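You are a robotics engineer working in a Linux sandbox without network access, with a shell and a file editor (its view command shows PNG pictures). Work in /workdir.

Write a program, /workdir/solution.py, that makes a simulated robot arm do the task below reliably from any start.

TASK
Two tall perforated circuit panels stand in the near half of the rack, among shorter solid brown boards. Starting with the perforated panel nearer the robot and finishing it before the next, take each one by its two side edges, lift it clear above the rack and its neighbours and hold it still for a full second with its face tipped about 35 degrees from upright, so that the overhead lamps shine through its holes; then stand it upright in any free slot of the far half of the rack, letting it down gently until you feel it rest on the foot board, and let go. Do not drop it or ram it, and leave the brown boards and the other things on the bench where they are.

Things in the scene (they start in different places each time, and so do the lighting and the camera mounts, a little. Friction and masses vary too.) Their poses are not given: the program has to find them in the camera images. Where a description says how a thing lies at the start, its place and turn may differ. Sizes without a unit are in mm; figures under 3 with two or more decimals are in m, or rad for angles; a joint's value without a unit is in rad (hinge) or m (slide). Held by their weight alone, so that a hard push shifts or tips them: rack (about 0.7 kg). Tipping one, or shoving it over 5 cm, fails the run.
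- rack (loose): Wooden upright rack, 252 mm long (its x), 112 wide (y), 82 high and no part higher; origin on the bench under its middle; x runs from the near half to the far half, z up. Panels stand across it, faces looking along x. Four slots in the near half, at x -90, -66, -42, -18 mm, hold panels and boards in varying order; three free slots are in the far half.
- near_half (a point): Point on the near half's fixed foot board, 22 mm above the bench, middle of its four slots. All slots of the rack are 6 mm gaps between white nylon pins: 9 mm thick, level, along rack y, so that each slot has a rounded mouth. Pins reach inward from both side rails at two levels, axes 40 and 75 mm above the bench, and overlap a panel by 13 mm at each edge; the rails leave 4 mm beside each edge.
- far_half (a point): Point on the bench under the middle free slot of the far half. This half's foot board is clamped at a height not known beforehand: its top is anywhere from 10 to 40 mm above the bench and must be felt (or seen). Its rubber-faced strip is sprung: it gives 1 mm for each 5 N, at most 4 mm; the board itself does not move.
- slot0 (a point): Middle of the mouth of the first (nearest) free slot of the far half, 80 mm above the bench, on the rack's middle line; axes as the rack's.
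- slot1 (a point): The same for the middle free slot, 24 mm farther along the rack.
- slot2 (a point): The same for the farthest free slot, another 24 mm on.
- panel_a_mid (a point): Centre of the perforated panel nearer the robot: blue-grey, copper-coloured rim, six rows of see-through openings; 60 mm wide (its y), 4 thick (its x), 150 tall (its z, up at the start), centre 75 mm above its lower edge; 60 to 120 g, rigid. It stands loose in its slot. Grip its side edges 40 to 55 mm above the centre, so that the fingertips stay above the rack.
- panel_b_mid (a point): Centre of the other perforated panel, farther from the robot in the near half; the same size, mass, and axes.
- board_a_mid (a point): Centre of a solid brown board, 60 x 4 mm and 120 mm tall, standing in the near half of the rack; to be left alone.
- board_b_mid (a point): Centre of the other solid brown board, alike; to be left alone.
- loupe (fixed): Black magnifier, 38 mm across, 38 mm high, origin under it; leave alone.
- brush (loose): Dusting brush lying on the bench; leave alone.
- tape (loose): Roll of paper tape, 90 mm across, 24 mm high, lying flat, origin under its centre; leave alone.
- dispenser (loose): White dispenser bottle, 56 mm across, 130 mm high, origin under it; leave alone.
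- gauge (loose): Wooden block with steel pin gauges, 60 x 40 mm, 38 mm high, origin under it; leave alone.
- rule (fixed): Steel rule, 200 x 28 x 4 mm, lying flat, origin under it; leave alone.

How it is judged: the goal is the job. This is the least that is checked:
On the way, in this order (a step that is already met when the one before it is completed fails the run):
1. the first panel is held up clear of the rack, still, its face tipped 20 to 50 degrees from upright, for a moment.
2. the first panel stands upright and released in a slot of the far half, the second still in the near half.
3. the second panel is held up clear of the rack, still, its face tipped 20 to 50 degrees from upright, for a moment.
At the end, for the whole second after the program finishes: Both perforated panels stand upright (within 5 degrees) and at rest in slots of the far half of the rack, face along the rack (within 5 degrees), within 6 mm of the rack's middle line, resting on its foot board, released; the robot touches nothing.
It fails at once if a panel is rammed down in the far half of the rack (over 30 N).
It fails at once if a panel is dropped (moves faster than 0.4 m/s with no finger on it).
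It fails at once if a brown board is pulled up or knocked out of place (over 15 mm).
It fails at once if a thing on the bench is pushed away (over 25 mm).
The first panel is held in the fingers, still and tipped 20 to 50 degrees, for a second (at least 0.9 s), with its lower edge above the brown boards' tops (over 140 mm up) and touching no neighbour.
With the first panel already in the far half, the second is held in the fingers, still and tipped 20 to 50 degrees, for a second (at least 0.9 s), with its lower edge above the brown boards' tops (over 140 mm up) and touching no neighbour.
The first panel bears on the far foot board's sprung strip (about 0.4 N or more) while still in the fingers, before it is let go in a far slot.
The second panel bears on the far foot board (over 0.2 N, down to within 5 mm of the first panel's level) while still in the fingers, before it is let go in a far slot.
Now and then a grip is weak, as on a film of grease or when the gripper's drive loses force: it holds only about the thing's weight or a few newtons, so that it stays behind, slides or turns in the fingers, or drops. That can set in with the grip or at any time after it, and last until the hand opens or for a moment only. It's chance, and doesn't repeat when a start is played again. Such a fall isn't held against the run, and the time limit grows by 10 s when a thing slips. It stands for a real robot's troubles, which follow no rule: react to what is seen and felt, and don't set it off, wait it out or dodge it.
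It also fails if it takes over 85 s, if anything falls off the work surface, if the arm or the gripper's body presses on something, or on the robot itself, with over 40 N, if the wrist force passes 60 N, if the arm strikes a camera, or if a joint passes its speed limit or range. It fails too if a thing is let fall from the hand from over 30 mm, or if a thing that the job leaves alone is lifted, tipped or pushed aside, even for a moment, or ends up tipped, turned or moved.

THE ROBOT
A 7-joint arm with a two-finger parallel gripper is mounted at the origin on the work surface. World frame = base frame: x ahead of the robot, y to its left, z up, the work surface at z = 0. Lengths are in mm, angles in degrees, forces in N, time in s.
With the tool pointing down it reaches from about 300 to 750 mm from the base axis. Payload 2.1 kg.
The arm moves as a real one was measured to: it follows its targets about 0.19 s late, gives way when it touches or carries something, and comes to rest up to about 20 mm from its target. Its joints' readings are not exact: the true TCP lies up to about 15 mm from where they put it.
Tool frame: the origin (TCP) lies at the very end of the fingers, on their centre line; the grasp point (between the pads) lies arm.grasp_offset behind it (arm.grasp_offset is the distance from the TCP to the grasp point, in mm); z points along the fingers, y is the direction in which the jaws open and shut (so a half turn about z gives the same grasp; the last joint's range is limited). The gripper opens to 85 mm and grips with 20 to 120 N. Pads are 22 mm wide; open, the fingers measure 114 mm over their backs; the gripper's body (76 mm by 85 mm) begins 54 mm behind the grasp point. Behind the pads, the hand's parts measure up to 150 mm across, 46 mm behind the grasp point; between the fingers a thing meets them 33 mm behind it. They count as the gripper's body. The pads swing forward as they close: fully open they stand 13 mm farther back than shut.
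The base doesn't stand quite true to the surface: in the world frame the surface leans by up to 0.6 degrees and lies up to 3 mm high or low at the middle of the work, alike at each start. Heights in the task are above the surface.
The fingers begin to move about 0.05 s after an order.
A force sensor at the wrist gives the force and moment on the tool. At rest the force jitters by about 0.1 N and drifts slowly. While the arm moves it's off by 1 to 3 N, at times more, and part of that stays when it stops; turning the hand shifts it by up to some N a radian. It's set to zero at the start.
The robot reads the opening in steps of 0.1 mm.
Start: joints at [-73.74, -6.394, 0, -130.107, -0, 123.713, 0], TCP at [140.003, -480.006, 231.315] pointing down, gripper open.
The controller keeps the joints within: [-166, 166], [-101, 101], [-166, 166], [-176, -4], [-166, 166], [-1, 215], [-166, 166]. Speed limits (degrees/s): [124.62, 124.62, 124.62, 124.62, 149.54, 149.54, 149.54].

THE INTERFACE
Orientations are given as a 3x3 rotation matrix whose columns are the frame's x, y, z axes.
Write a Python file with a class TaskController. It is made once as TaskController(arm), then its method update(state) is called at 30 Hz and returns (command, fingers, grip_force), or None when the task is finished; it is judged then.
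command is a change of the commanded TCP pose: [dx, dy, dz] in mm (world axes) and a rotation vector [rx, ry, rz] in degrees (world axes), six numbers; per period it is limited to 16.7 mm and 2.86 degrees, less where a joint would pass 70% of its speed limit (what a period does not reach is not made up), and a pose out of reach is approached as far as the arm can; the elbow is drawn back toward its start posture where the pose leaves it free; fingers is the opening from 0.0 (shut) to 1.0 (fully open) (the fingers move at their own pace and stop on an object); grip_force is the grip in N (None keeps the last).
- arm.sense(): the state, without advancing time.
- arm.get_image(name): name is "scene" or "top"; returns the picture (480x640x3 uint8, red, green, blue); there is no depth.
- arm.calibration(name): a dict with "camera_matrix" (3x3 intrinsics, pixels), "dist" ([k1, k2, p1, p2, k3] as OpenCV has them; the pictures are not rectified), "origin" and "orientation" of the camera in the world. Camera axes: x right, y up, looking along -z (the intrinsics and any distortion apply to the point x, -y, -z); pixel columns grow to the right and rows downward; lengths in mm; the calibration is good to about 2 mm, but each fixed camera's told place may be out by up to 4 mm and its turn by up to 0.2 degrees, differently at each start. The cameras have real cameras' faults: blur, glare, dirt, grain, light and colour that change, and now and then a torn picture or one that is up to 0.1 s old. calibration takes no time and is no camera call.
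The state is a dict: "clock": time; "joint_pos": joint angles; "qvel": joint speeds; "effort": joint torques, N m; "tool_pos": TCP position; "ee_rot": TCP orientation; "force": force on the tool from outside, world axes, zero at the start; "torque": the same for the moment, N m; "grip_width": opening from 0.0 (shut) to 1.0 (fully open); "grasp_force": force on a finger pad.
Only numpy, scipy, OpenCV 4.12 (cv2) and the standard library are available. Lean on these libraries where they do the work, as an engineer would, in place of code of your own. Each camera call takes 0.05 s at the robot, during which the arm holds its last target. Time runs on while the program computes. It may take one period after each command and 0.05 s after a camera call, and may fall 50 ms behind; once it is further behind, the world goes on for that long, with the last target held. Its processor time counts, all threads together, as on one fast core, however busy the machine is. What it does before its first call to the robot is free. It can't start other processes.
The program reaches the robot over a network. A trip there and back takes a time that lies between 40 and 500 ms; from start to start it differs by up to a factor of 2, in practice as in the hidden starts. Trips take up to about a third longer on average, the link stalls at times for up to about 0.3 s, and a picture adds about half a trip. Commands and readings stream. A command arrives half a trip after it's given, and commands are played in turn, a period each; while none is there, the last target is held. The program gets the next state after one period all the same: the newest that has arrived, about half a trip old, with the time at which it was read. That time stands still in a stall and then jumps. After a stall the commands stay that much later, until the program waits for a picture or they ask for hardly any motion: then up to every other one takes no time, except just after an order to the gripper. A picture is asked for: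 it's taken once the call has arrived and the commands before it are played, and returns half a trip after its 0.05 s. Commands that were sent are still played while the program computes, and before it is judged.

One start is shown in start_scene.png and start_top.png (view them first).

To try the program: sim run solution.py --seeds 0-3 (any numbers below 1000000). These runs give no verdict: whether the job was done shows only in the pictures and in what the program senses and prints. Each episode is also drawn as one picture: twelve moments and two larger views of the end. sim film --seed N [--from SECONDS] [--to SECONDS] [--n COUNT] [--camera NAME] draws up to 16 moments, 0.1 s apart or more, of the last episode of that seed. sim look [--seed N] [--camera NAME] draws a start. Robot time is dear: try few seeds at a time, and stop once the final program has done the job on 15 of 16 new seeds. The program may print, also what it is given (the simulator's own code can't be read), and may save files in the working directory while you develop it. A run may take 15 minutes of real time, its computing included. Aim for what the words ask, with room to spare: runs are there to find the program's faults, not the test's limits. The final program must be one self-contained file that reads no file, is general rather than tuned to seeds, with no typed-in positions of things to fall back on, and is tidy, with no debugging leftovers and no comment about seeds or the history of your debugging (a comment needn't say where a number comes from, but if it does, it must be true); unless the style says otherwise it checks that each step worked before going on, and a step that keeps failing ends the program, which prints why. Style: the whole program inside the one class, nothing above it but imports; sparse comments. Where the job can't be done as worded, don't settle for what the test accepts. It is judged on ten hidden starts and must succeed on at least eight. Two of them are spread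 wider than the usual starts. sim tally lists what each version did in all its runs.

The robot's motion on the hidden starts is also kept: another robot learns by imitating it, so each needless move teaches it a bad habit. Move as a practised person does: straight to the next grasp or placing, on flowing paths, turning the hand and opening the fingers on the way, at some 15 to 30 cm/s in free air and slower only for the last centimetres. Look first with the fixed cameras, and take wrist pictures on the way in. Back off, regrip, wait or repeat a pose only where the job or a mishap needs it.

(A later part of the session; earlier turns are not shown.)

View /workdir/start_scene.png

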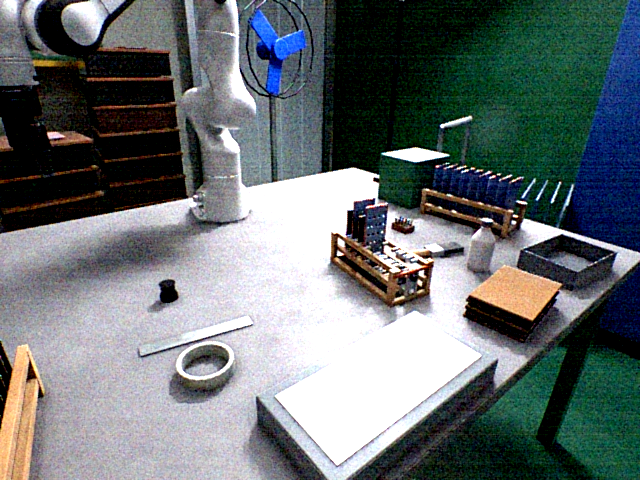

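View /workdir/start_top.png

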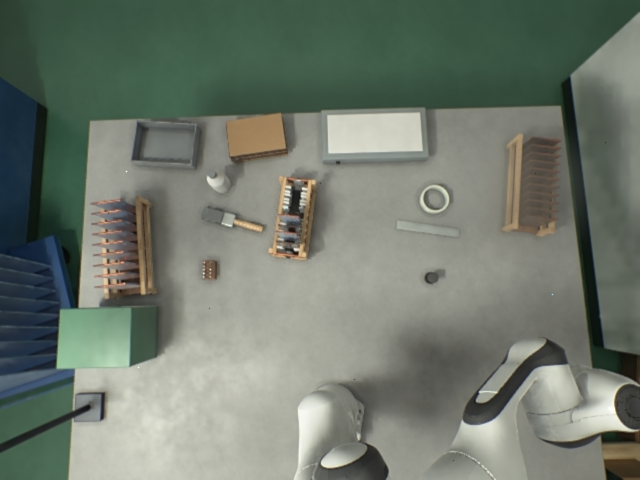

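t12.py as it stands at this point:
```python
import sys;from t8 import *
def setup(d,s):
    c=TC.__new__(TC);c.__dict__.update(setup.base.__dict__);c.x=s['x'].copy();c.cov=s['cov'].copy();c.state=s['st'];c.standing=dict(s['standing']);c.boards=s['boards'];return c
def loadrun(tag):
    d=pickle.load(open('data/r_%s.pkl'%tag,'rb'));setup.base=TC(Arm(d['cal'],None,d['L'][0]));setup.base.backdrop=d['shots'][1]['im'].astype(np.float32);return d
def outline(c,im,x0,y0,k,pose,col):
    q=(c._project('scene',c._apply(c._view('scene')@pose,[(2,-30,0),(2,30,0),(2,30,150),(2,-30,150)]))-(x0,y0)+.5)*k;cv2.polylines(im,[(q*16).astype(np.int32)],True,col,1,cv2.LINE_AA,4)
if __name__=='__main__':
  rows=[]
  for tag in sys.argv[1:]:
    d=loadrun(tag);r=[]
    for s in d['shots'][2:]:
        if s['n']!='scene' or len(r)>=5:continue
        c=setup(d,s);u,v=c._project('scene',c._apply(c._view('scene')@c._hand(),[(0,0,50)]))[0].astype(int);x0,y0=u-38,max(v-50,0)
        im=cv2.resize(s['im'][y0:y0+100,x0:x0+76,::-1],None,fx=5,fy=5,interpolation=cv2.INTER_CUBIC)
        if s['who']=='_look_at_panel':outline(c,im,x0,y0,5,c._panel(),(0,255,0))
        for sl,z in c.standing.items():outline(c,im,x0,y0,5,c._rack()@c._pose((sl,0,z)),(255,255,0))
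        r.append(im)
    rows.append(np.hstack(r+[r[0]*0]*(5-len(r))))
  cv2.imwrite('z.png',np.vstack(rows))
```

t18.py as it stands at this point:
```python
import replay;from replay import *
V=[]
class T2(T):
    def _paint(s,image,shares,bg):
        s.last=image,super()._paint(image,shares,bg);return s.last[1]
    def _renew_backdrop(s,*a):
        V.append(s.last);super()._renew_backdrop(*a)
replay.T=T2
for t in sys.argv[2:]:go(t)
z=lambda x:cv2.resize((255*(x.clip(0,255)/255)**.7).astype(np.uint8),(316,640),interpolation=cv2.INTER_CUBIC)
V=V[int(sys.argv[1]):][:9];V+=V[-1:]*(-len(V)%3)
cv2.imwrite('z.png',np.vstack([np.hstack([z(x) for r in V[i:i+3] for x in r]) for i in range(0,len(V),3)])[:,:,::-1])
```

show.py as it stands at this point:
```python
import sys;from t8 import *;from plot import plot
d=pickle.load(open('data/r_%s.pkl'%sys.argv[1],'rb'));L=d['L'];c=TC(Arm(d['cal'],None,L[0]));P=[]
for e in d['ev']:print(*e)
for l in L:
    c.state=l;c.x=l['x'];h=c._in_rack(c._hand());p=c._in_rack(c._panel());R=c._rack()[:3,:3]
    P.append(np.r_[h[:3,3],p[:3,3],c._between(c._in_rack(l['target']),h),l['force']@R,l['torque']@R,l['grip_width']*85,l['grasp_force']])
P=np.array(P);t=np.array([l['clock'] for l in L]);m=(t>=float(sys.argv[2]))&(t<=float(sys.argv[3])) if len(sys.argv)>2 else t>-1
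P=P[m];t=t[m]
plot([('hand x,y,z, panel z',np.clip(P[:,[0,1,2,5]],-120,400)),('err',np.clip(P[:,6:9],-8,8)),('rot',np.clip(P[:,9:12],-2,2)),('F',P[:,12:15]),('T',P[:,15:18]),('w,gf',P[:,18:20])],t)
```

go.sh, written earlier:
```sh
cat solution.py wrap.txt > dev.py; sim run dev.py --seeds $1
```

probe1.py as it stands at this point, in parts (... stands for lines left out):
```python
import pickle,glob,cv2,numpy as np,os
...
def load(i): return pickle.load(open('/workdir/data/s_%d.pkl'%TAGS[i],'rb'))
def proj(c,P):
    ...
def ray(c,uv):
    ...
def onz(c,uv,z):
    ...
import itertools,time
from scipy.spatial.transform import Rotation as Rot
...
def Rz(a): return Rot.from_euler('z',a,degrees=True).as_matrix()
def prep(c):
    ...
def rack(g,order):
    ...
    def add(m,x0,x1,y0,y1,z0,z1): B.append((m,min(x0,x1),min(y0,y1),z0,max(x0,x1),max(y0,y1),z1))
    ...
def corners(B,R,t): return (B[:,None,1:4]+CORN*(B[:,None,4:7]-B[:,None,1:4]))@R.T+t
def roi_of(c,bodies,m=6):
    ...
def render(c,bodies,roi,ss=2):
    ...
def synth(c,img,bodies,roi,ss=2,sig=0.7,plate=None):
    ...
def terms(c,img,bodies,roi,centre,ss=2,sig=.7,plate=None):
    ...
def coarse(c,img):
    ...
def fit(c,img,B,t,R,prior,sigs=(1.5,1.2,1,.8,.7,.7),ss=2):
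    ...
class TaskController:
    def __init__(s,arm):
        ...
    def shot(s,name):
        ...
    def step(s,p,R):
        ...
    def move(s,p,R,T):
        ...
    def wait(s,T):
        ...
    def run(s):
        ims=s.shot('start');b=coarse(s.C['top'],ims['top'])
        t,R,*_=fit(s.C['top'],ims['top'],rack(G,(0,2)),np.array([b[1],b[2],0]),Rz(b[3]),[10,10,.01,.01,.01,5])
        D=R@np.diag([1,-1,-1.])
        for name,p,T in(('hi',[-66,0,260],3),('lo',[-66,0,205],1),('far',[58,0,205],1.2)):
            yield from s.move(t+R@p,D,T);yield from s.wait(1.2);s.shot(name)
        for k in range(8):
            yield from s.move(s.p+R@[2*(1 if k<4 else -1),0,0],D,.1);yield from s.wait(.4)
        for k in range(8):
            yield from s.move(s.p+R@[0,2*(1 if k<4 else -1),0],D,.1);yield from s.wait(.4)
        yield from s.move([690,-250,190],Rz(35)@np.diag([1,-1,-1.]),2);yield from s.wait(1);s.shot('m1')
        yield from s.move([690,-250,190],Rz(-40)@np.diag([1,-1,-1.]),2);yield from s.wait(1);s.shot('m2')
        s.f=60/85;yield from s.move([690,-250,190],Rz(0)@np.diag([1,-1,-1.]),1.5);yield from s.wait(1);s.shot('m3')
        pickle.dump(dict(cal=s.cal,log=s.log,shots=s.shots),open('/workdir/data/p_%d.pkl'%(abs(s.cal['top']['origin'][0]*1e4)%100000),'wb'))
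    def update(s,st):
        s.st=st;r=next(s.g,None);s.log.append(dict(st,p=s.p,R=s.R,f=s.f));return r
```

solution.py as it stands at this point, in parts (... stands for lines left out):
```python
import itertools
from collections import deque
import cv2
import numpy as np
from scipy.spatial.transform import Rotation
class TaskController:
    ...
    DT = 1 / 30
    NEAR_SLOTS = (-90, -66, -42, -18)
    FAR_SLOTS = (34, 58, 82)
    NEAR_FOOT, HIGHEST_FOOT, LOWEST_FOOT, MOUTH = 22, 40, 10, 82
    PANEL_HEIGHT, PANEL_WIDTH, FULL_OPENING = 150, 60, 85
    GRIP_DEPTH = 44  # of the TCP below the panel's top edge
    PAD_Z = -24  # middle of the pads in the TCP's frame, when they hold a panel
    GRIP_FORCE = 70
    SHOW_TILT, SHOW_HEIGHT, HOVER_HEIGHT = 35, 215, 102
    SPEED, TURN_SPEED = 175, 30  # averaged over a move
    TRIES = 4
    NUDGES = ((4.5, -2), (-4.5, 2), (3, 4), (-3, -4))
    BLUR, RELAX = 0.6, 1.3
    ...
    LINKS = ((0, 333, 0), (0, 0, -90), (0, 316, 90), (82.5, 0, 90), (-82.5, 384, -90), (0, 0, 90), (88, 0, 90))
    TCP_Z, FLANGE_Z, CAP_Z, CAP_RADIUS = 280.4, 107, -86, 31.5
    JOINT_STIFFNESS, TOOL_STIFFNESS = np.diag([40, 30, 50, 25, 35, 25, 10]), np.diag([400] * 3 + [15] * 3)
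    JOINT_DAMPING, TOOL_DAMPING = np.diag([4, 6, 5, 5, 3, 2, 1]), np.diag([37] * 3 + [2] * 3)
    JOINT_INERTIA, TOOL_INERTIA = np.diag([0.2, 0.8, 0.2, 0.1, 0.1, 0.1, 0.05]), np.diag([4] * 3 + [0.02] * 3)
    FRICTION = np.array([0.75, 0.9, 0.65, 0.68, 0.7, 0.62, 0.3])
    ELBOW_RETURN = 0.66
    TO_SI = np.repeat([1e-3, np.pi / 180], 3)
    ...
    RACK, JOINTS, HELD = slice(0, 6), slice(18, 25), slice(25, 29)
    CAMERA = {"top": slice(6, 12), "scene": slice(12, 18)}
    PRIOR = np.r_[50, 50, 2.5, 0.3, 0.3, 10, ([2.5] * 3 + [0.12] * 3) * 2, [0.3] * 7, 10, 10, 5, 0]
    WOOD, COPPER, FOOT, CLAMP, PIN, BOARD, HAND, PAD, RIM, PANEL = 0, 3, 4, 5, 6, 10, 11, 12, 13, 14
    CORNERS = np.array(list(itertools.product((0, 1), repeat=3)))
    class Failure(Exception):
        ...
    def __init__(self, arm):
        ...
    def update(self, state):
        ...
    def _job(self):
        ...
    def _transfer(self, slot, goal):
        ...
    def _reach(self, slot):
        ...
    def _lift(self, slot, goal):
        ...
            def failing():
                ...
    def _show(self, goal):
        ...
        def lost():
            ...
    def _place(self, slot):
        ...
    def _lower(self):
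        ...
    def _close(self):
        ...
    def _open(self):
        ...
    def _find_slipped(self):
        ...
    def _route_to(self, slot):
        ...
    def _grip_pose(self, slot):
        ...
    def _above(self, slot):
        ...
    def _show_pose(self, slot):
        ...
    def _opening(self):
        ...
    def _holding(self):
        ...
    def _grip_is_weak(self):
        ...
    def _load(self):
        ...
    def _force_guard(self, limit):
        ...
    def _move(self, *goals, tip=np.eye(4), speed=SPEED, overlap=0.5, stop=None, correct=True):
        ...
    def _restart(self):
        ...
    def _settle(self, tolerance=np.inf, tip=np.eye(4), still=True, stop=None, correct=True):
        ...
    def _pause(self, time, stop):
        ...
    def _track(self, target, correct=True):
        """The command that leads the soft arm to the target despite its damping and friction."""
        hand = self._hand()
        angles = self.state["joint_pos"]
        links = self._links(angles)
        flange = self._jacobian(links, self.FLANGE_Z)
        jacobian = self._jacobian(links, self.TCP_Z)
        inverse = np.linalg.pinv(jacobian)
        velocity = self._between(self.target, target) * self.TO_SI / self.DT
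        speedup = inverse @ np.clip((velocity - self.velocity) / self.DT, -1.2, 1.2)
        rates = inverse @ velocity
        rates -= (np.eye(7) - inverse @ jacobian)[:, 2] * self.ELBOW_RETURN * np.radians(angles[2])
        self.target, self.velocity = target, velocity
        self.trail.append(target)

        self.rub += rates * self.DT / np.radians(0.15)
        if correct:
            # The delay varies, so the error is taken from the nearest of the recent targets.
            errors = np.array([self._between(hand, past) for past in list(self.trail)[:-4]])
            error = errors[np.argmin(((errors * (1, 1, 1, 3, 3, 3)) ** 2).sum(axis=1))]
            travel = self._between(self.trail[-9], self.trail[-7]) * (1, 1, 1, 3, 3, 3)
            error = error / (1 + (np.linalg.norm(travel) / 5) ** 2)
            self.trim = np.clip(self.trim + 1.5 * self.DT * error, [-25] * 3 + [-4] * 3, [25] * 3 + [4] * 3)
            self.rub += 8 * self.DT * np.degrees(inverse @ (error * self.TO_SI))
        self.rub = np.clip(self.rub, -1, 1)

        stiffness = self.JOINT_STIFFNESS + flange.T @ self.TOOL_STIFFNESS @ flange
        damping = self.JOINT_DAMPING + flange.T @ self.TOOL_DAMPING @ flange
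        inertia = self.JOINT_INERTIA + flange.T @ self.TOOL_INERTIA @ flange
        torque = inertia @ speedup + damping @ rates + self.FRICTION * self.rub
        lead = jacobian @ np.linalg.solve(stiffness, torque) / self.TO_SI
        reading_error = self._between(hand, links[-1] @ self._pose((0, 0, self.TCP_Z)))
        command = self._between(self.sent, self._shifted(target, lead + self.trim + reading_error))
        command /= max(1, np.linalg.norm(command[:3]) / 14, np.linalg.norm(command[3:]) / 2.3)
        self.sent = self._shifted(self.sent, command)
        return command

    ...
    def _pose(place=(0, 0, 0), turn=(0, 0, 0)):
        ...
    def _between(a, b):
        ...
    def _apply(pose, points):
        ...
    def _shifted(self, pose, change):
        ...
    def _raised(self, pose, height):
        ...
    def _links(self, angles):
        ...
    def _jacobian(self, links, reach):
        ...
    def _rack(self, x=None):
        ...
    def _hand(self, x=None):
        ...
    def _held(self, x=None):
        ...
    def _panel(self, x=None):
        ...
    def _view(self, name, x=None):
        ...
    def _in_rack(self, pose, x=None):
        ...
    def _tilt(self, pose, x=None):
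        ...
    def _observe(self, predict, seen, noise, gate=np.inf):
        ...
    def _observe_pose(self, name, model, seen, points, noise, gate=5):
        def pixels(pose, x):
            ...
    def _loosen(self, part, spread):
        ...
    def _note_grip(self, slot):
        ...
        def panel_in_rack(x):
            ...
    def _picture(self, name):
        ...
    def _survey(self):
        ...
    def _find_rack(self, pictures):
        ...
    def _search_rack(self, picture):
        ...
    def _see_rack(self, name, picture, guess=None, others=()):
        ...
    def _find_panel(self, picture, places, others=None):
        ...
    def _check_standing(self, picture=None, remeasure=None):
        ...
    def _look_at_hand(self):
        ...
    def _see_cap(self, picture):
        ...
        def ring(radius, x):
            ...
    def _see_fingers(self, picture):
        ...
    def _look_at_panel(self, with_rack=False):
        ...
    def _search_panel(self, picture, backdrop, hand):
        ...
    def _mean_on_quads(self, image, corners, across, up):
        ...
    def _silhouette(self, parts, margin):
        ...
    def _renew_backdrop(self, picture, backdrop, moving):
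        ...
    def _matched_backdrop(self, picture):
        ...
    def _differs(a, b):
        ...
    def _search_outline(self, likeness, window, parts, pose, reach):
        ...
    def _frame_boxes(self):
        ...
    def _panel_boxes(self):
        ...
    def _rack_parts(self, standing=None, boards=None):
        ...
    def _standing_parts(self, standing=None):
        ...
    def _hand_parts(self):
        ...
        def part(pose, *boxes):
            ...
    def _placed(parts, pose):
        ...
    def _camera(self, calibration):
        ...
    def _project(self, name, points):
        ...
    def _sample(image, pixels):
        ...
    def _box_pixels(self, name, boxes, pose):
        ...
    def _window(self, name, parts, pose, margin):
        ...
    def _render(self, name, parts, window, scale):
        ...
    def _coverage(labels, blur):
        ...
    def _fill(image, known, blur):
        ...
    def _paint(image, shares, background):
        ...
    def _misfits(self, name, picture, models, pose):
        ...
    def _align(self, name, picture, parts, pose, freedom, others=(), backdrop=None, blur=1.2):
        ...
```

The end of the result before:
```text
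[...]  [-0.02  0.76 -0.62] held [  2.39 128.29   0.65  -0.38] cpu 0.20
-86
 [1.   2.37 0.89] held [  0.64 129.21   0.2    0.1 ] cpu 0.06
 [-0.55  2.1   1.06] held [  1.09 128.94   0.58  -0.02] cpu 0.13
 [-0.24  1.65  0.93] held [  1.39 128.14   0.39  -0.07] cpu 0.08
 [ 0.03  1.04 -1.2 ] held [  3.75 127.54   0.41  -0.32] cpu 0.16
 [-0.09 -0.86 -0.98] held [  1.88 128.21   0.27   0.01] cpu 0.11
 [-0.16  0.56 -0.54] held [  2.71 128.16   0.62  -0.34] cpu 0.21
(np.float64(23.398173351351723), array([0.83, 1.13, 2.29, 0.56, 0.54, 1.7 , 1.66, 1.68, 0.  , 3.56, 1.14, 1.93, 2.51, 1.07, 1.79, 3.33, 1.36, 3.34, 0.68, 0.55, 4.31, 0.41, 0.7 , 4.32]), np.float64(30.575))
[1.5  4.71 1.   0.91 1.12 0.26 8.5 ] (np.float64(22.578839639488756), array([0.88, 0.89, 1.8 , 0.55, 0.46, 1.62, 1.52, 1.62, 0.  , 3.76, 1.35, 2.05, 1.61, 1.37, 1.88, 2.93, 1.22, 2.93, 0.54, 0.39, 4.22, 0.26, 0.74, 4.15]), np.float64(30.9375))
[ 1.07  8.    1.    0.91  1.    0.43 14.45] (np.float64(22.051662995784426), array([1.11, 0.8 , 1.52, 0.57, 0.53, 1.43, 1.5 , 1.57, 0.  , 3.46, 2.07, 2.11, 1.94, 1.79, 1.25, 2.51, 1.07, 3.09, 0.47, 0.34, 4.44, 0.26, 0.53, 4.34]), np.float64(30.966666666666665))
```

```bash
cd /workdir; sed -i "s/280.4, 107, -[0-9]*, 31.5/280.4, 107, -76, 31.5/; s/1.5 \* self.DT \* error/1.3 * self.DT * error/; s/8 \* self.DT \* np.deg/6 * self.DT * np.deg/; s/+ damping @ rates/+ 0.92 * damping @ rates/; s/np.radians(0.15)/np.radians(0.3)/; s/travel) \/ 5)/travel) \/ 10)/" solution.py
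python3 - <<'E'
s=open('wrap.txt').read()
s=s.replace("r[0],'held'","s._load()[0].round(1),'held'")
s=s.replace("    def update(s,st):\n","""    def _look_at_panel(s,*a,**k):
        b=s._in_rack(s._panel())[:3,3];u=s.unsure;super()._look_at_panel(*a,**k);print('  look t=%.1f'%s.state['clock'],'unsure' if u else '','moved',s._in_rack(s._panel())[:3,3]-b,'held',s.x[s.HELD],'tilt %.1f'%s._tilt(s._panel()))
    def update(s,st):
        if s.fingers==0 and s.L and (s.L[-1]['grasp_force']>35)!=(st['grasp_force']>35):print('  padforce t=%.2f'%st['clock'],round(st['grasp_force']),s.L[-1]['names'][2:])
""")
open('wrap.txt','w').write(s)
E
sh go.sh 0-2; sh go.sh 8
```

```text
seed 0: ran (79.14 s, 7.2 s of it while the program computed)
  peaks (forces smoothed over 0.04 s; joint_speed as a share of its limit): {'wrist_N': 9.11, 'joint_speed': 0.62}
  printed:
    TAG 69769
      padforce t=6.56 75 ['_lift', '_close']
      look t=10.9  moved [-1.1  0.5  0. ] held [  1.4 127.5   1.1  -0.1] tilt 33.5
      look t=12.6  moved [ 0.1  2.5 -0.9] held [  3.5 127.2   1.2  -0.2] tilt 0.1
      down t=18.1 [81.3  0.1 24.8] tilt 0.1 [-2.2  0.1  4. ] held [  3.5 127.2   1.2  -0.2]
      padforce t=22.15 75 ['_lift', '_close']
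      look t=25.8  moved [-0.5 -0.1 -0.1] held [  0.6 130.    0.5  -0.1] tilt 33.8
    REJECT 27.9 _look_at_panel False [  2.  -16.3   1.8 -20.    1.4 -17.    1.2 -20.3] [0. 0. 0.]
    REJECT 27.9 _look_at_panel False [  2.  -16.3   1.8 -20.    1.4 -17.    1.2 -20.3] [0. 0. 0.]
      look t=27.9  moved [ 1.3  0.5 34.6] held [ 4.7 92.6 -0.3 -5.4] tilt 0.5
      down t=33.4 [34.4  0.2 62. ] tilt 0.2 [-0.9 -0.4  5.9] held [ 4.7 92.6 -0.3 -5.4]
    The panel caught 62 mm above the bench; lifting it to try again.
    REJECT 35.0 _see_rack False [ 2.1 -1.4 -4.4 -0.1] [0. 0. 0.]
    REJECT 35.5 _see_rack False [ 2.1 -1.4 -4.3 -0.2] [0. 0. 0.]
    REJECT 35.9 _see_rack False [ 2.  -1.2 -4.3 -0.1] [0. 0. 0.]
    The held panel could not be made out; going by feel.
      look t=35.9 unsure moved [-0.   0.   0.8] held [ 4.7 92.6 -0.3 -5.4] tilt -0.1
      down t=38.4 [33.9  0.3 62. ] tilt 0.0 [-1.  -1.2  5.3] held [ 4.7 92.6 -0.3 -5.4]
    The panel caught 62 mm above the bench; lifting it to try again.
    REJECT 39.7 _see_rack False [ 2.  -1.5 -4.2 -0.2] [0. 0. 0.]
    REJECT 40.2 _see_rack False [ 2.  -1.4 -4.3 -0.3] [0. 0. 0.]
    REJECT 40.7 _see_rack False [ 2.  -1.4 -4.3 -0.2] [0. 0. 0.]
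    The held panel could not be made out; going by feel.
      look t=40.7 unsure moved [ 0. -0.  0.] held [ 4.7 92.6 -0.3 -5.4] tilt -0.2
      down t=44.8 [39.4 -2.1 62.2] tilt 0.2 [-4.1  0.6  4.8] held [ 4.7 92.6 -0.3 -5.4]
    The panel caught 62 mm above the bench; lifting it to try again.
    REJECT 46.1 _see_rack False [ 3.5 -0.3 -3.6  1.6] [0. 0. 0.]
    REJECT 46.6 _see_rack False [ 3.5 -0.4 -3.6  1.5] [0. 0. 0.]
    REJECT 47.1 _see_rack False [ 3.5 -0.2 -3.5  1.6] [0. 0. 0.]
    The held panel could not be made out; going by feel.
      look t=47.1 unsure moved [-0. -0.  0.] held [ 4.7 92.6 -0.3 -5.4] tilt 0.2
      down t=51.5 [27.4  2.1 62. ] tilt -0.2 [-1.  -0.7  4.7] held [ 4.7 92.6 -0.3 -5.4]
    The panel caught 62 mm above the bench; lifting it to try again.
    REJECT 53.0 _see_rack False [ 2.7 -2.8 -6.1 -1.7] [0. 0. 0.]
    REJECT 53.5 _see_rack False [ 2.8 -2.6 -6.1 -1.6] [0. 0. 0.]
    REJECT 54.0 _see_rack False [ 2.8 -2.5 -6.  -1.6] [0. 0. 0.]
    The held panel could not be made out; going by feel.
      look t=54.0 unsure moved [0. 0. 0.] held [ 4.7 92.6 -0.3 -5.4] tilt -0.5
      down t=58.0 [28.9  2.8 62.1] tilt -0.1 [-3.4  0.3  5.1] held [ 4.7 92.6 -0.3 -5.4]
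    The panel caught 62 mm above the bench; lifting it to try again.
    REJECT 59.3 _see_rack False [ 3.  -2.5 -5.9 -1.5] [0. 0. 0.]
    REJECT 59.9 _see_rack False [ 3.  -2.4 -5.8 -1.5] [0. 0. 0.]
    REJECT 60.4 _see_rack False [ 2.9 -2.4 -5.8 -1.5] [0. 0. 0.]
    The held panel could not be made out; going by feel.
      look t=60.4 unsure moved [ 0. -0.  0.] held [ 4.7 92.6 -0.3 -5.4] tilt -0.1
      down t=64.2 [39.   4.6 62.2] tilt 0.3 [-4.5  0.1  5.9] held [ 4.7 92.6 -0.3 -5.4]
    The panel caught 62 mm above the bench; lifting it to try again.
    REJECT 65.6 _see_rack False [ 5.2 -0.7 -2.6  1.1] [0. 0. 0.]
    REJECT 66.0 _see_rack False [ 5.2 -0.5 -2.5  1.2] [0. 0. 0.]
    REJECT 66.5 _see_rack False [ 5.2 -0.6 -2.5  1.1] [0. 0. 0.]
    The held panel could not be made out; going by feel.
      look t=66.5 unsure moved [-0.1 -0.  -0. ] held [ 4.7 92.6 -0.3 -5.4] tilt 0.4
      down t=70.9 [28.9 -4.4 62. ] tilt -0.2 [-1.2 -0.6  5.5] held [ 4.7 92.6 -0.3 -5.4]
    The panel caught 62 mm above the bench; lifting it to try again.
    REJECT 72.2 _see_rack False [ 2.9 -2.1 -6.  -0.9] [0. 0. 0.]
    REJECT 72.7 _see_rack False [ 2.9 -2.2 -6.  -1. ] [0. 0. 0.]
    REJECT 73.2 _see_rack False [ 2.9 -2.1 -6.  -0.9] [0. 0. 0.]
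    The held panel could not be made out; going by feel.
      look t=73.2 unsure moved [-0.  0.  0.] held [ 4.7 92.6 -0.3 -5.4] tilt -0.5
      down t=77.2 [30.3 -4.2 62.2] tilt -0.1 [-3.6  0.2  5.4] held [ 4.7 92.6 -0.3 -5.4]
    The panel caught 62 mm above the bench; lifting it to try again.
    Stopped: the panel would not go down into its slot
      rack [604.  -98.5  -0.6   0.    0.1 -14.5] joints*10 [ 1.4  0.5  1.5 -1.1  1.6 -0.5 -1.1]
seed 1: ran (37.39 s, 1.58 s of it while the program computed)
  peaks (forces smoothed over 0.04 s; joint_speed as a share of its limit): {'wrist_N': 5.0, 'joint_speed': 0.58}
  printed:
    TAG 21118
      padforce t=6.62 58 ['_lift', '_close']
      padforce t=6.88 18 ['_lift', '_move']
    The grip went weak; setting the panel back to grip it again.
      padforce t=7.98 41 ['_lift', '_close']
      padforce t=8.38 18 ['_lift', '_move']
    The grip went weak; setting the panel back to grip it again.
      padforce t=8.53 75 ['_lift', '_move']
      padforce t=9.78 41 ['_lift', '_close']
      look t=14.2  moved [0.3 1.8 1.7] held [  1.9 136.   -0.8  -0.2] tilt 35.5
      look t=16.0  moved [0.7 2.8 0.2] held [  2.5 135.7  -0.7  -0.5] tilt 0.4
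      down t=20.8 [83.2 -0.1 22. ] tilt 0.3 [-0.6  0.9  3.9] held [  2.5 135.7  -0.7  -0.5]
      padforce t=24.80 42 ['_lift', '_close']
      look t=28.6  moved [-0.1  0.4  1.3] held [  0.9 129.4   0.1  -0.1] tilt 34.8
      look t=30.3  moved [-0.1  0.9 -0.3] held [  1.5 129.5   0.4  -0.4] tilt -0.1
      down t=34.4 [34.4 -0.4 21. ] tilt 0.2 [-0.7  0.9  3.4] held [  1.5 129.5   0.4  -0.4]
    Both panels were shown and stand in the far half.
      rack [571.2   6.7  -2.6   0.   -0.   12.3] joints*10 [ 3.1  1.2  3.3 -1.2  2.4  1.  -2.4]
seed 2: ran (34.48 s, 1.3 s of it while the program computed)
  peaks (forces smoothed over 0.04 s; joint_speed as a share of its limit): {'wrist_N': 4.25, 'joint_speed': 0.59}
  printed:
    TAG 18099
      padforce t=7.10 74 ['_lift', '_close']
      look t=10.8  moved [ 0.   0.9 -0.2] held [ -0.4 128.8   0.2  -0. ] tilt 34.2
      look t=12.6  moved [-0.   2.7 -0.7] held [  2.  128.1   0.2  -0.4] tilt -0.3
      down t=17.0 [81.4 -0.1 28.5] tilt 0.2 [-1.  -0.1  3.5] held [  2.  128.1   0.2  -0.4]
      padforce t=21.14 75 ['_lift', '_close']
      look t=25.0  moved [ 0.1  0.2 -0. ] held [ -0.2 130.    0.    0. ] tilt 34.9
      look t=26.8  moved [-1.3  0.3 -0.4] held [  1.5 130.    1.   -0.2] tilt -0.6
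      down t=31.3 [33.5  0.  28.6] tilt 0.1 [-1.  -0.1  3.3] held [  1.5 130.    1.   -0.2]
    Both panels were shown and stand in the far half.
      rack [593.6  31.8  -1.9   0.    0.1 -12.2] joints*10 [ 2.2  2.   1.9 -2.3  2.6 -0.5 -1.3]
seed 0 drawn, picture: /workdir/pics/film_22_0.png
seed 1 drawn, picture: /workdir/pics/film_22_1.png
seed 2 drawn, picture: /workdir/pics/film_22_2.png
3 run
seed 8: ran (37.39 s, 1.35 s of it while the program computed)
  peaks (forces smoothed over 0.04 s; joint_speed as a share of its limit): {'wrist_N': 4.99, 'joint_speed': 0.65}
  printed:
    TAG 30265
      padforce t=7.39 74 ['_lift', '_close']
      padforce t=7.66 18 ['_lift', '_move']
    The grip went weak; setting the panel back to grip it again.
      padforce t=7.86 53 ['_lift', '_move']
      padforce t=8.89 75 ['_lift', '_close']
      look t=13.2  moved [0.1 1.1 0.8] held [  1.3 131.8   0.3  -0. ] tilt 34.5
      look t=14.9  moved [-0.   3.8  1. ] held [  2.  131.2   0.5  -0.2] tilt 0.2
      down t=21.0 [82.5 -0.1 26.6] tilt 0.3 [0.5 0.2 3.9] held [  2.  131.2   0.5  -0.2]
      padforce t=24.86 76 ['_lift', '_close']
      look t=28.6  moved [-0.2  0.4  0.7] held [  0.5 129.9   0.3  -0.1] tilt 34.6
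      look t=30.4  moved [-0.1  2.1  0.2] held [  1.9 129.4   0.6  -0.2] tilt 0.1
      down t=34.5 [34.1 -0.  26.7] tilt 0.2 [0.  0.  3.6] held [  1.9 129.4   0.6  -0.2]
    Both panels were shown and stand in the far half.
      rack [598.9 163.9  -2.5  -0.   -0.    7.6] joints*10 [ 0.7  0.7  1.1 -1.2  4.5  0.3 -0.9]
seed 8 drawn, picture: /workdir/pics/film_23_8.png
1 run
```

```bash
cd /workdir; cat > t20.py <<'E'
from t12 import *
for tag in sys.argv[1:]:
    d=loadrun(tag);print(tag);x0=None;n=0
    for s in d['shots'][2:]:
        if s['n']!='scene':continue
        n+=1
        if n>7:break
        if len(s['x'])==28:s['x']=np.r_[s['x']+np.eye(28)[26]*24,0]
        c=setup(d,s);im=s['im'].astype(np.float32);bd=c._matched_backdrop(im);part=[(c.panel_boxes,np.eye(4))]
        c.x[c.JOINTS]=0;px=lambda P,q:c._project('scene',c._apply(c._view('scene')@P,q)).ravel()
        if x0 is None:x0=c.x[12:18].copy()
        c.x[12:18]=x0;h0=c._hand();c.x=s['x'].copy();h=c._hand();oth=c._placed(part,c._panel()) if s['who']=='_look_at_panel' else []
        hp=c._hand_parts();seen=c._align('scene',im,hp,h,(2,2,2,.3,.3,.3),oth,bd,blur=1.5);a=px(seen,[(0,0,-60)]);c.x[12:18]=x0;a=a-px(h0,[(0,0,-60)]);c.x=s['x'].copy()
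        txt=' %.1f %s hand-vs-raw %s'%(s['st']['clock'],s['who'],a)
        if s['who']!='_look_at_panel':
          R=c._align('scene',im,c._rack_parts(),c._rack(),(2,2,1,.03,.03,1))
          for sl,z in c.standing.items():
            if sl>0:
              g=R@c._pose((sl,0,z));P=c._align('scene',im,part,g,(3,.1,3,.02,1,.5),c._placed(c._rack_parts({k:v for k,v in c.standing.items() if k!=sl}),R),blur=1.5);txt+=' stand%d %s'%(sl,px(P,[(0,0,60-z),(0,0,140)])-px(g,[(0,0,60-z),(0,0,140)]))
        print(txt)
E
python3 t20.py 21118 18099 30265 69769 92893 91975 50822; python3 t18.py 0 69769; python3 show.py 30265 >/dev/null
```

View /workdir/z.png

View /workdir/pl.png

```text
21118
 5.1 _look_at_hand hand-vs-raw [ 0.22 -0.38]
 14.2 _look_at_panel hand-vs-raw [0.12 0.47]
 16.0 _look_at_panel hand-vs-raw [ 0.05 -0.38]
 23.2 _look_at_hand hand-vs-raw [0.37 0.08] stand82 [0.49 1.   0.81 1.13]
 28.6 _look_at_panel hand-vs-raw [0.22 0.12]
 30.3 _look_at_panel hand-vs-raw [ 0.22 -0.06]
 36.0 _check_standing hand-vs-raw [0.48 0.3 ] stand82 [0.36 0.64 0.84 0.78] stand34 [0.01 0.78 0.17 0.89]
18099
 5.5 _look_at_hand hand-vs-raw [ 0.53 -0.02]
 10.8 _look_at_panel hand-vs-raw [0.73 2.24]
 12.6 _look_at_panel hand-vs-raw [0.85 1.53]
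 19.5 _look_at_hand hand-vs-raw [0.77 1.23] stand82 [-0.2   0.28 -0.66  0.13]
 25.0 _look_at_panel hand-vs-raw [0.66 2.15]
 26.8 _look_at_panel hand-vs-raw [1.01 1.87]
 33.0 _check_standing hand-vs-raw [0.93 1.98] stand82 [0.06 0.25 0.19 0.33] stand34 [ 0.02  0.02 -1.17 -0.57]
30265
 5.9 _look_at_hand hand-vs-raw [-0.2   1.05]
 13.2 _look_at_panel hand-vs-raw [-0.47  2.1 ]
 14.9 _look_at_panel hand-vs-raw [-0.39  0.83]
 23.3 _look_at_hand hand-vs-raw [-0.25  1.33] stand82 [ 0.37 -0.02  1.05  0.09]
 28.6 _look_at_panel hand-vs-raw [-0.3   2.25]
 30.4 _look_at_panel hand-vs-raw [-0.28  0.63]
 36.0 _check_standing hand-vs-raw [-0.32  0.7 ] stand82 [ 0.09 -0.03  1.09  0.19] stand34 [0.22 1.02 0.53 1.16]
69769
 5.0 _look_at_hand hand-vs-raw [ 0.78 -0.82]
 10.9 _look_at_panel hand-vs-raw [1.08 0.08]
 12.6 _look_at_panel hand-vs-raw [1.4  0.04]
 20.5 _look_at_hand hand-vs-raw [ 1.05 -0.69] stand82 [ 0.24  0.01  0.15 -0.17]
 25.8 _look_at_panel hand-vs-raw [0.95 0.41]
 27.9 _look_at_panel hand-vs-raw [ 1.88 -0.55]
 35.0 _look_at_panel hand-vs-raw [ 1.1  -0.32]
92893
 5.6 _look_at_hand hand-vs-raw [-1.79  0.31]
 10.8 _look_at_panel hand-vs-raw [-1.36  1.61]
 12.8 _look_at_panel hand-vs-raw [-1.83  0.23]
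 18.8 _look_at_hand hand-vs-raw [-1.94  0.72] stand82 [ 0.24 -0.86  0.83 -0.81]
 23.9 _look_at_panel hand-vs-raw [-1.45  1.66]
 25.5 _look_at_panel hand-vs-raw [-1.73  0.73]
 30.4 _job hand-vs-raw [-1.94  0.87] stand82 [-0.1  -0.77  0.75 -0.57] stand34 [ 1.02 -1.02  0.22 -1.52]
91975
 5.3 _look_at_hand hand-vs-raw [-2.06  0.32]
 10.6 _look_at_panel hand-vs-raw [-2.35  1.22]
 12.2 _look_at_panel hand-vs-raw [-1.88  0.45]
 18.8 _look_at_hand hand-vs-raw [-2.12  0.47] stand82 [0.1  0.01 0.42 0.17]
 23.9 _look_at_panel hand-vs-raw [-2.25  1.17]
 25.5 _look_at_panel hand-vs-raw [-2.12  0.72]
 30.7 _job hand-vs-raw [-2.09  0.67] stand82 [0.18 0.08 0.43 0.18] stand34 [0.67 0.17 0.62 0.  ]
50822
 4.7 _look_at_hand hand-vs-raw [1.23 0.98]
 10.6 _look_at_panel hand-vs-raw [1.93 3.26]
 12.3 _look_at_panel hand-vs-raw [1.14 1.87]
 19.0 _look_at_hand hand-vs-raw [1.25 1.33] stand82 [-0.3  -0.38  0.54 -0.01]
 24.3 _look_at_panel hand-vs-raw [1.74 2.69]
 26.0 _look_at_panel hand-vs-raw [1.25 1.57]
 31.2 _job hand-vs-raw [1.29 1.81] stand82 [-0.56 -0.14  0.06  0.23] stand34 [ 0.83 -0.61  1.18 -0.73]
The held panel could not be made out; going by feel.
The held panel could not be made out; going by feel.
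The held panel could not be made out; going by feel.
The held panel could not be made out; going by feel.
The held panel could not be made out; going by feel.
The held panel could not be made out; going by feel.
The held panel could not be made out; going by feel.
```

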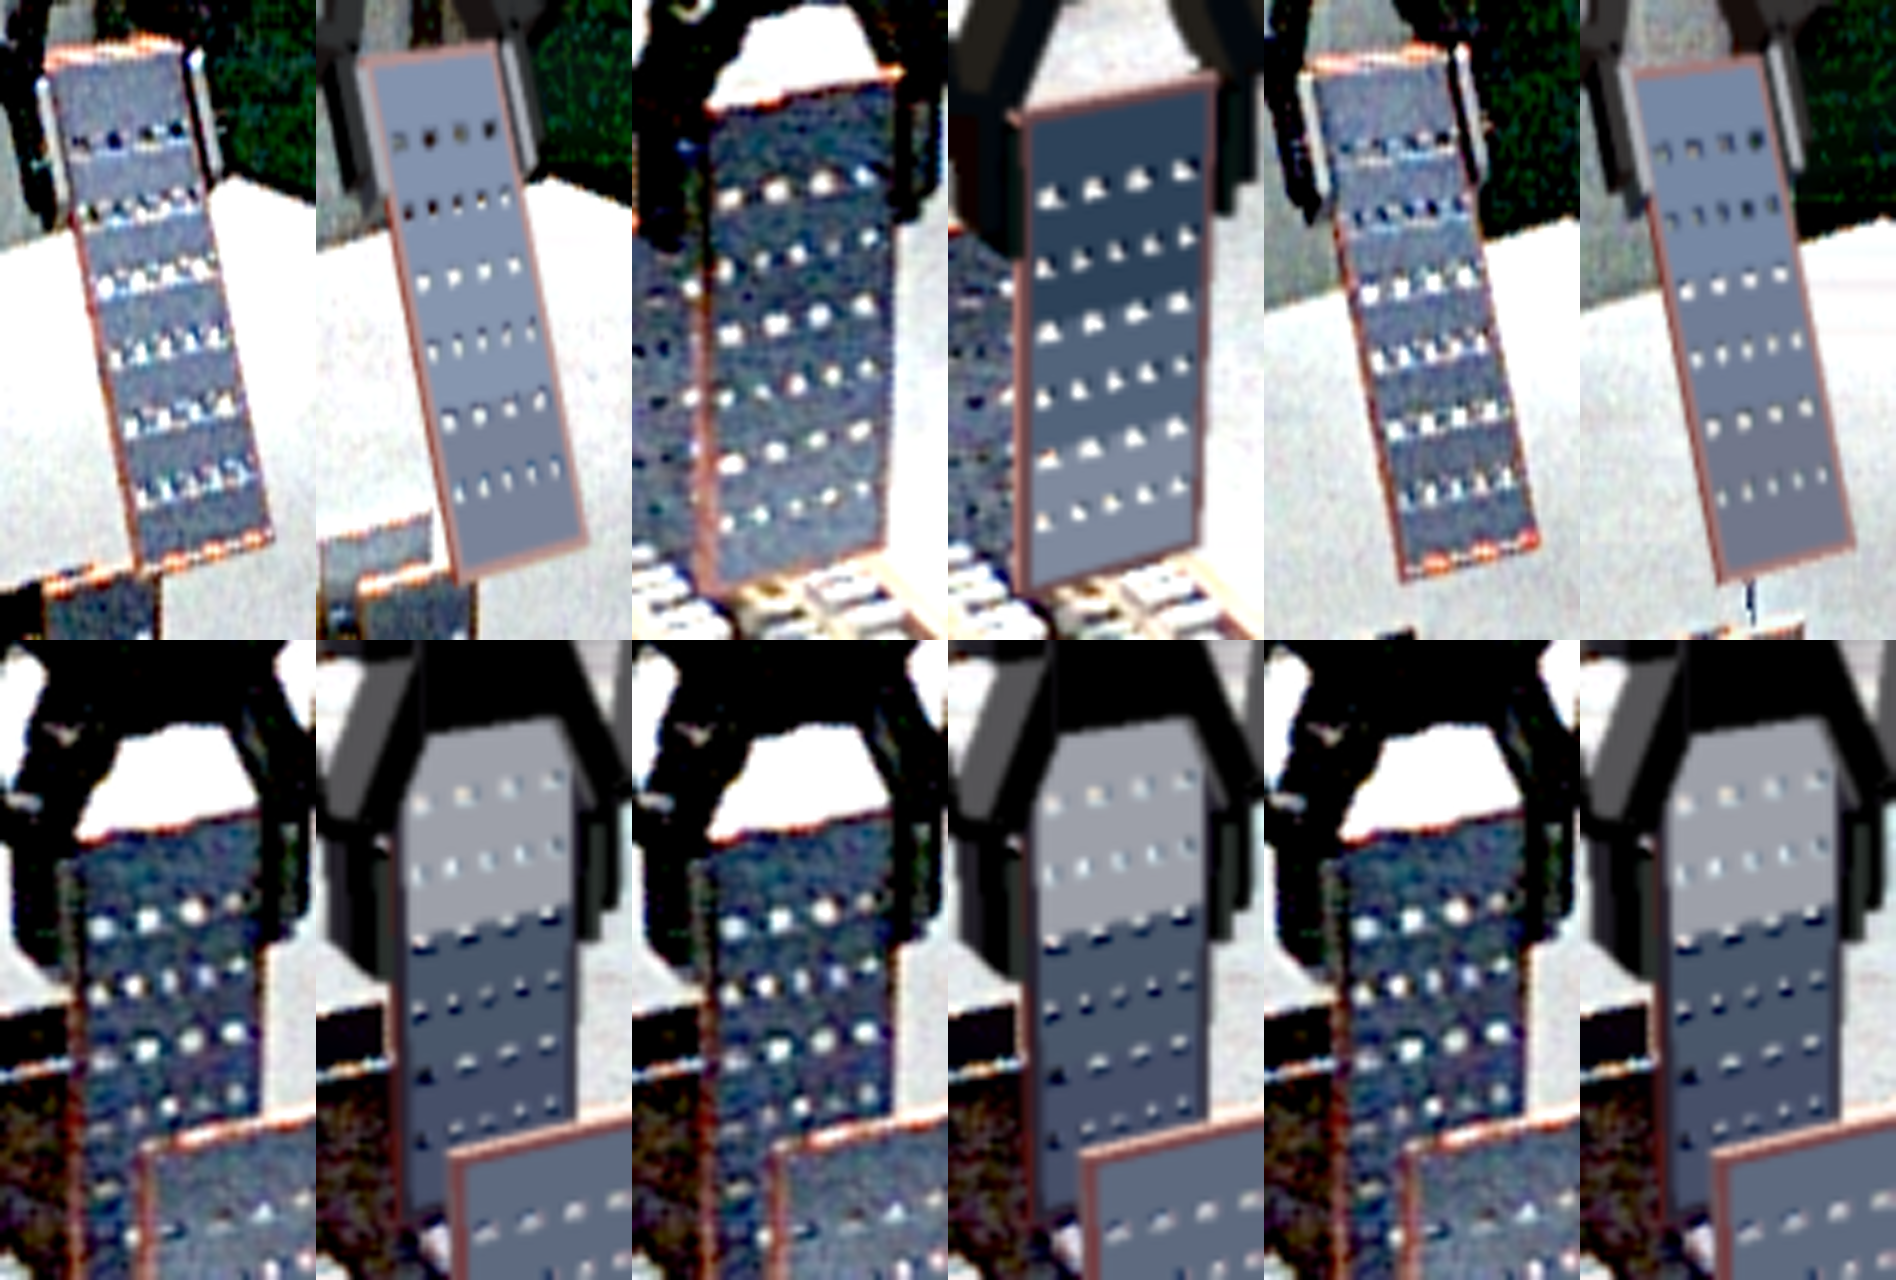

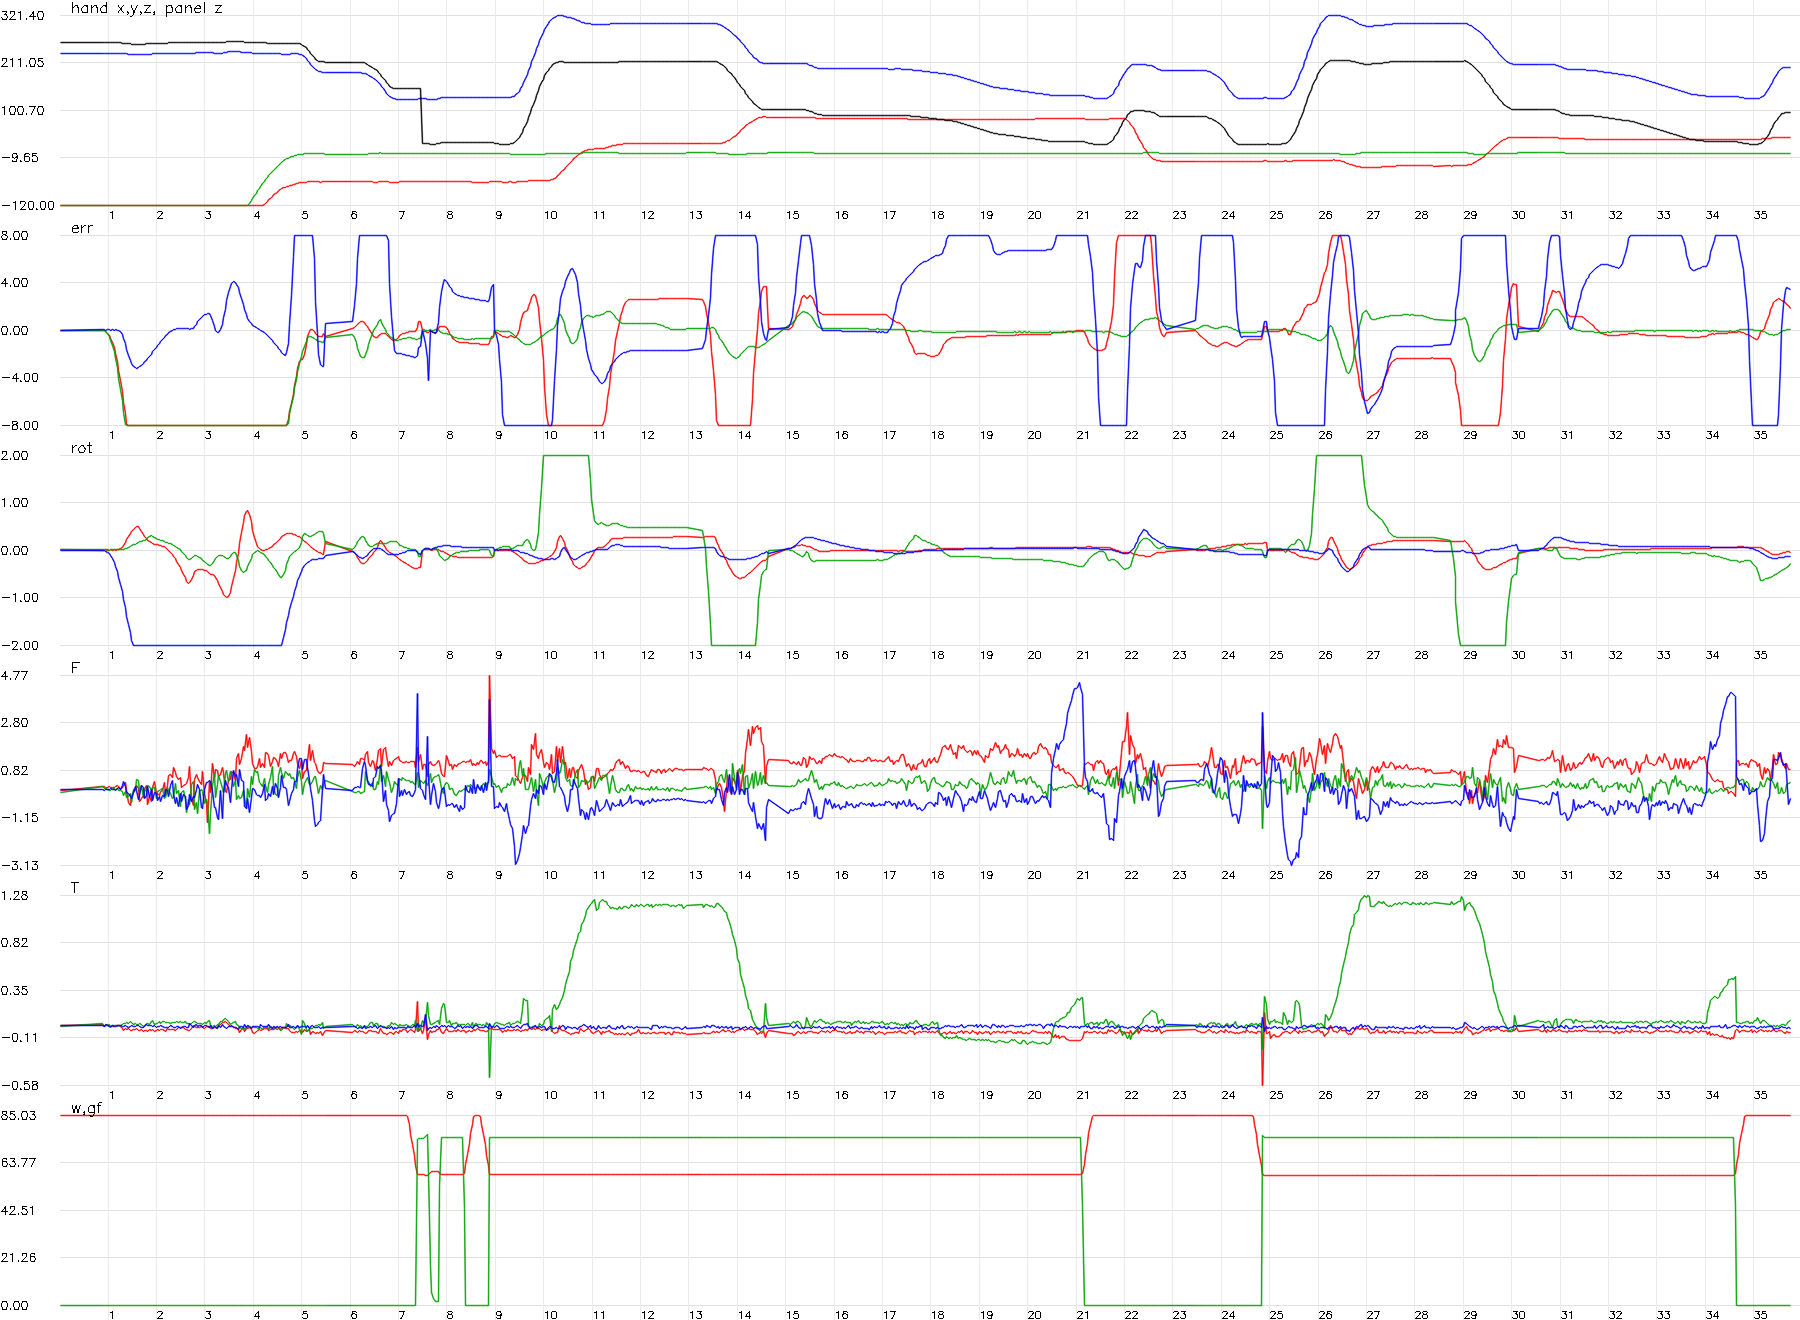

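```bash
cd /workdir; for t in 21118 30265 18099; do python3 show.py $t; echo; done
```

```text
0.5 _see_rack True [ 1.16 -0.53 -0.14 -0.1 ] [-9.39 13.33  0.  ]
0.5 _see_rack True [-1.14  3.77 -1.75  4.41] [1.95 0.22 2.52]
5.1 _see_rack True [ 0.13  0.01 -0.21  0.1 ] [ 0.21 -0.38  0.1 ]
5.1 _see_cap True [-2.4  2.4] [-2.78  4.52 -0.89]
5.1 _see_fingers True [ 0.06 -0.2 ] [ 0.19 -0.02  0.42]
6.8 _note_grip True [-0.65  1.07 -0.11] [-0.73  0.    1.07]
8.1 _note_grip True [-0.69  0.05 -0.19] [-0.81  0.01  0.05]
9.9 _note_grip True [ 1.38 -7.17  0.3 ] [ 1.62  0.04 -7.16]
14.2 _look_at_panel True [ 0.94 -1.84  0.25 -1.58  0.38 -1.44 -0.25 -1.12] [0.25 1.63 1.73]
16.0 _see_rack True [ 0.4  -0.   -0.18 -0.11] [0.05 0.   0.04]
16.0 _look_at_panel True [ 1.23 -0.22  1.44 -0.34  0.45 -0.4   0.6  -0.47] [0.67 2.1  0.19]
23.2 _see_rack True [ 0.39  0.17 -0.18  0.  ] [-0.1  -0.23  0.05]
23.2 _see_cap True [-0.2  0.4] [-0.11  0.19 -0.07]
23.2 _see_fingers True [-0.25  0.81] [-0.38  0.44 -0.37]
24.9 _note_grip True [-0.2  -0.3  -0.09] [-0.25  0.   -0.3 ]
28.6 _look_at_panel True [ 0.3  -1.43  0.27 -1.54 -0.16 -1.08 -0.16 -1.13] [-0.04  0.53  1.28]
30.3 _see_rack True [-0.04  0.08 -0.3  -0.1 ] [ 0.09  0.18 -0.01]
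30.3 _look_at_panel True [ 0.37  0.34  0.95  0.45 -0.3   0.15  0.21  0.29] [-0.11  0.42 -0.3 ]

0.4 _see_rack True [-1.83  0.01 -0.6  -0.03] [ 10.26 -14.09  -0.02]
0.4 _see_rack True [1.72 3.61 1.53 3.99] [-1.11 -1.61  3.25]
5.9 _see_rack True [ 0.16  0.15 -0.11  0.08] [ 0.26 -0.42  0.18]
5.9 _see_cap True [ 1.1 -0.1] [-0.11 -1.82 -0.32]
5.9 _see_fingers True [0.26 0.71] [ 0.2   0.5  -1.52]
7.5 _note_grip True [-0.71  1.55 -0.12] [-0.79  0.    1.55]
9.0 _note_grip True [-0.3  -2.23 -0.25] [-0.46  0.01 -2.22]
13.2 _look_at_panel True [ 0.47 -0.73  0.49 -0.82  0.42 -0.68  0.44 -0.77] [0.14 1.12 0.83]
14.9 _see_rack True [-0.11  0.06 -0.23 -0.06] [ 0.06  0.18 -0.03]
14.9 _look_at_panel True [ 0.83 -0.9   1.19 -1.01  0.45 -0.97  0.77 -1.05] [0.06 2.51 0.99]
23.3 _see_rack True [-0.04  0.18 -0.07  0.03] [-0.01  0.24  0.02]
23.3 _see_cap True [-0.1  0.2] [-0.06  0.11 -0.04]
23.3 _see_fingers True [-0.26  0.06] [-0.05 -0.05 -0.08]
25.0 _note_grip True [-0.26 -0.41 -0.12] [-0.34  0.01 -0.41]
28.6 _look_at_panel True [ 0.12 -0.8   0.21 -0.92 -0.17 -0.6  -0.06 -0.69] [-0.22  0.49  0.65]
30.4 _see_rack True [-0.03 -0.   -0.11 -0.1 ] [ 0.05  0.04 -0.  ]
30.4 _look_at_panel True [ 0.62 -0.24  1.32 -0.2   0.41 -0.3   1.07 -0.25] [0.24 1.65 0.29]

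0.5 _see_rack True [-0.02 -0.28 -0.25 -0.21] [-3.01  0.65  0.04]
0.5 _see_rack True [-1.49  0.96 -2.37  1.12] [4.07 0.55 0.85]
5.5 _see_rack True [ 0.09  0.01 -0.1   0.  ] [ 0.15 -0.1   0.05]
5.5 _see_cap True [-0.4 -0.2] [0.18 0.74 0.17]
5.5 _see_fingers True [0.13 0.88] [-0.23  0.26 -1.76]
7.2 _note_grip True [-0.8   1.67 -0.15] [-0.89  0.01  1.67]
10.8 _look_at_panel True [0.4  0.36 0.46 0.21 0.22 0.42 0.31 0.32] [ 0.26  0.35 -0.2 ]
12.6 _see_rack True [-0.08 -0.05 -0.11 -0.01] [0.   0.08 0.  ]
12.6 _look_at_panel True [1.4  0.74 1.87 0.63 0.46 0.12 0.87 0.15] [ 0.13  2.18 -0.6 ]
19.5 _see_rack True [-0.1   0.   -0.36  0.04] [0.2  0.33 0.  ]
19.5 _see_cap True [-0.2  0.1] [-0.07  0.06 -0.03]
19.5 _see_fingers True [0.07 0.06] [-0.03  0.04 -0.02]
21.2 _note_grip True [-0.03  0.18 -0.05] [-0.07 -0.    0.18]
25.0 _look_at_panel True [ 0.01  0.18 -0.02  0.24 -0.01  0.16 -0.03  0.22] [ 0.04 -0.06 -0.17]
26.8 _see_rack True [ 0.   -0.11 -0.04 -0.03] [ 0.01 -0.01  0.01]
26.8 _look_at_panel True [-0.03  0.18  1.23  0.79 -0.57 -0.14  0.7   0.51] [-1.23  0.52 -0.34]
```

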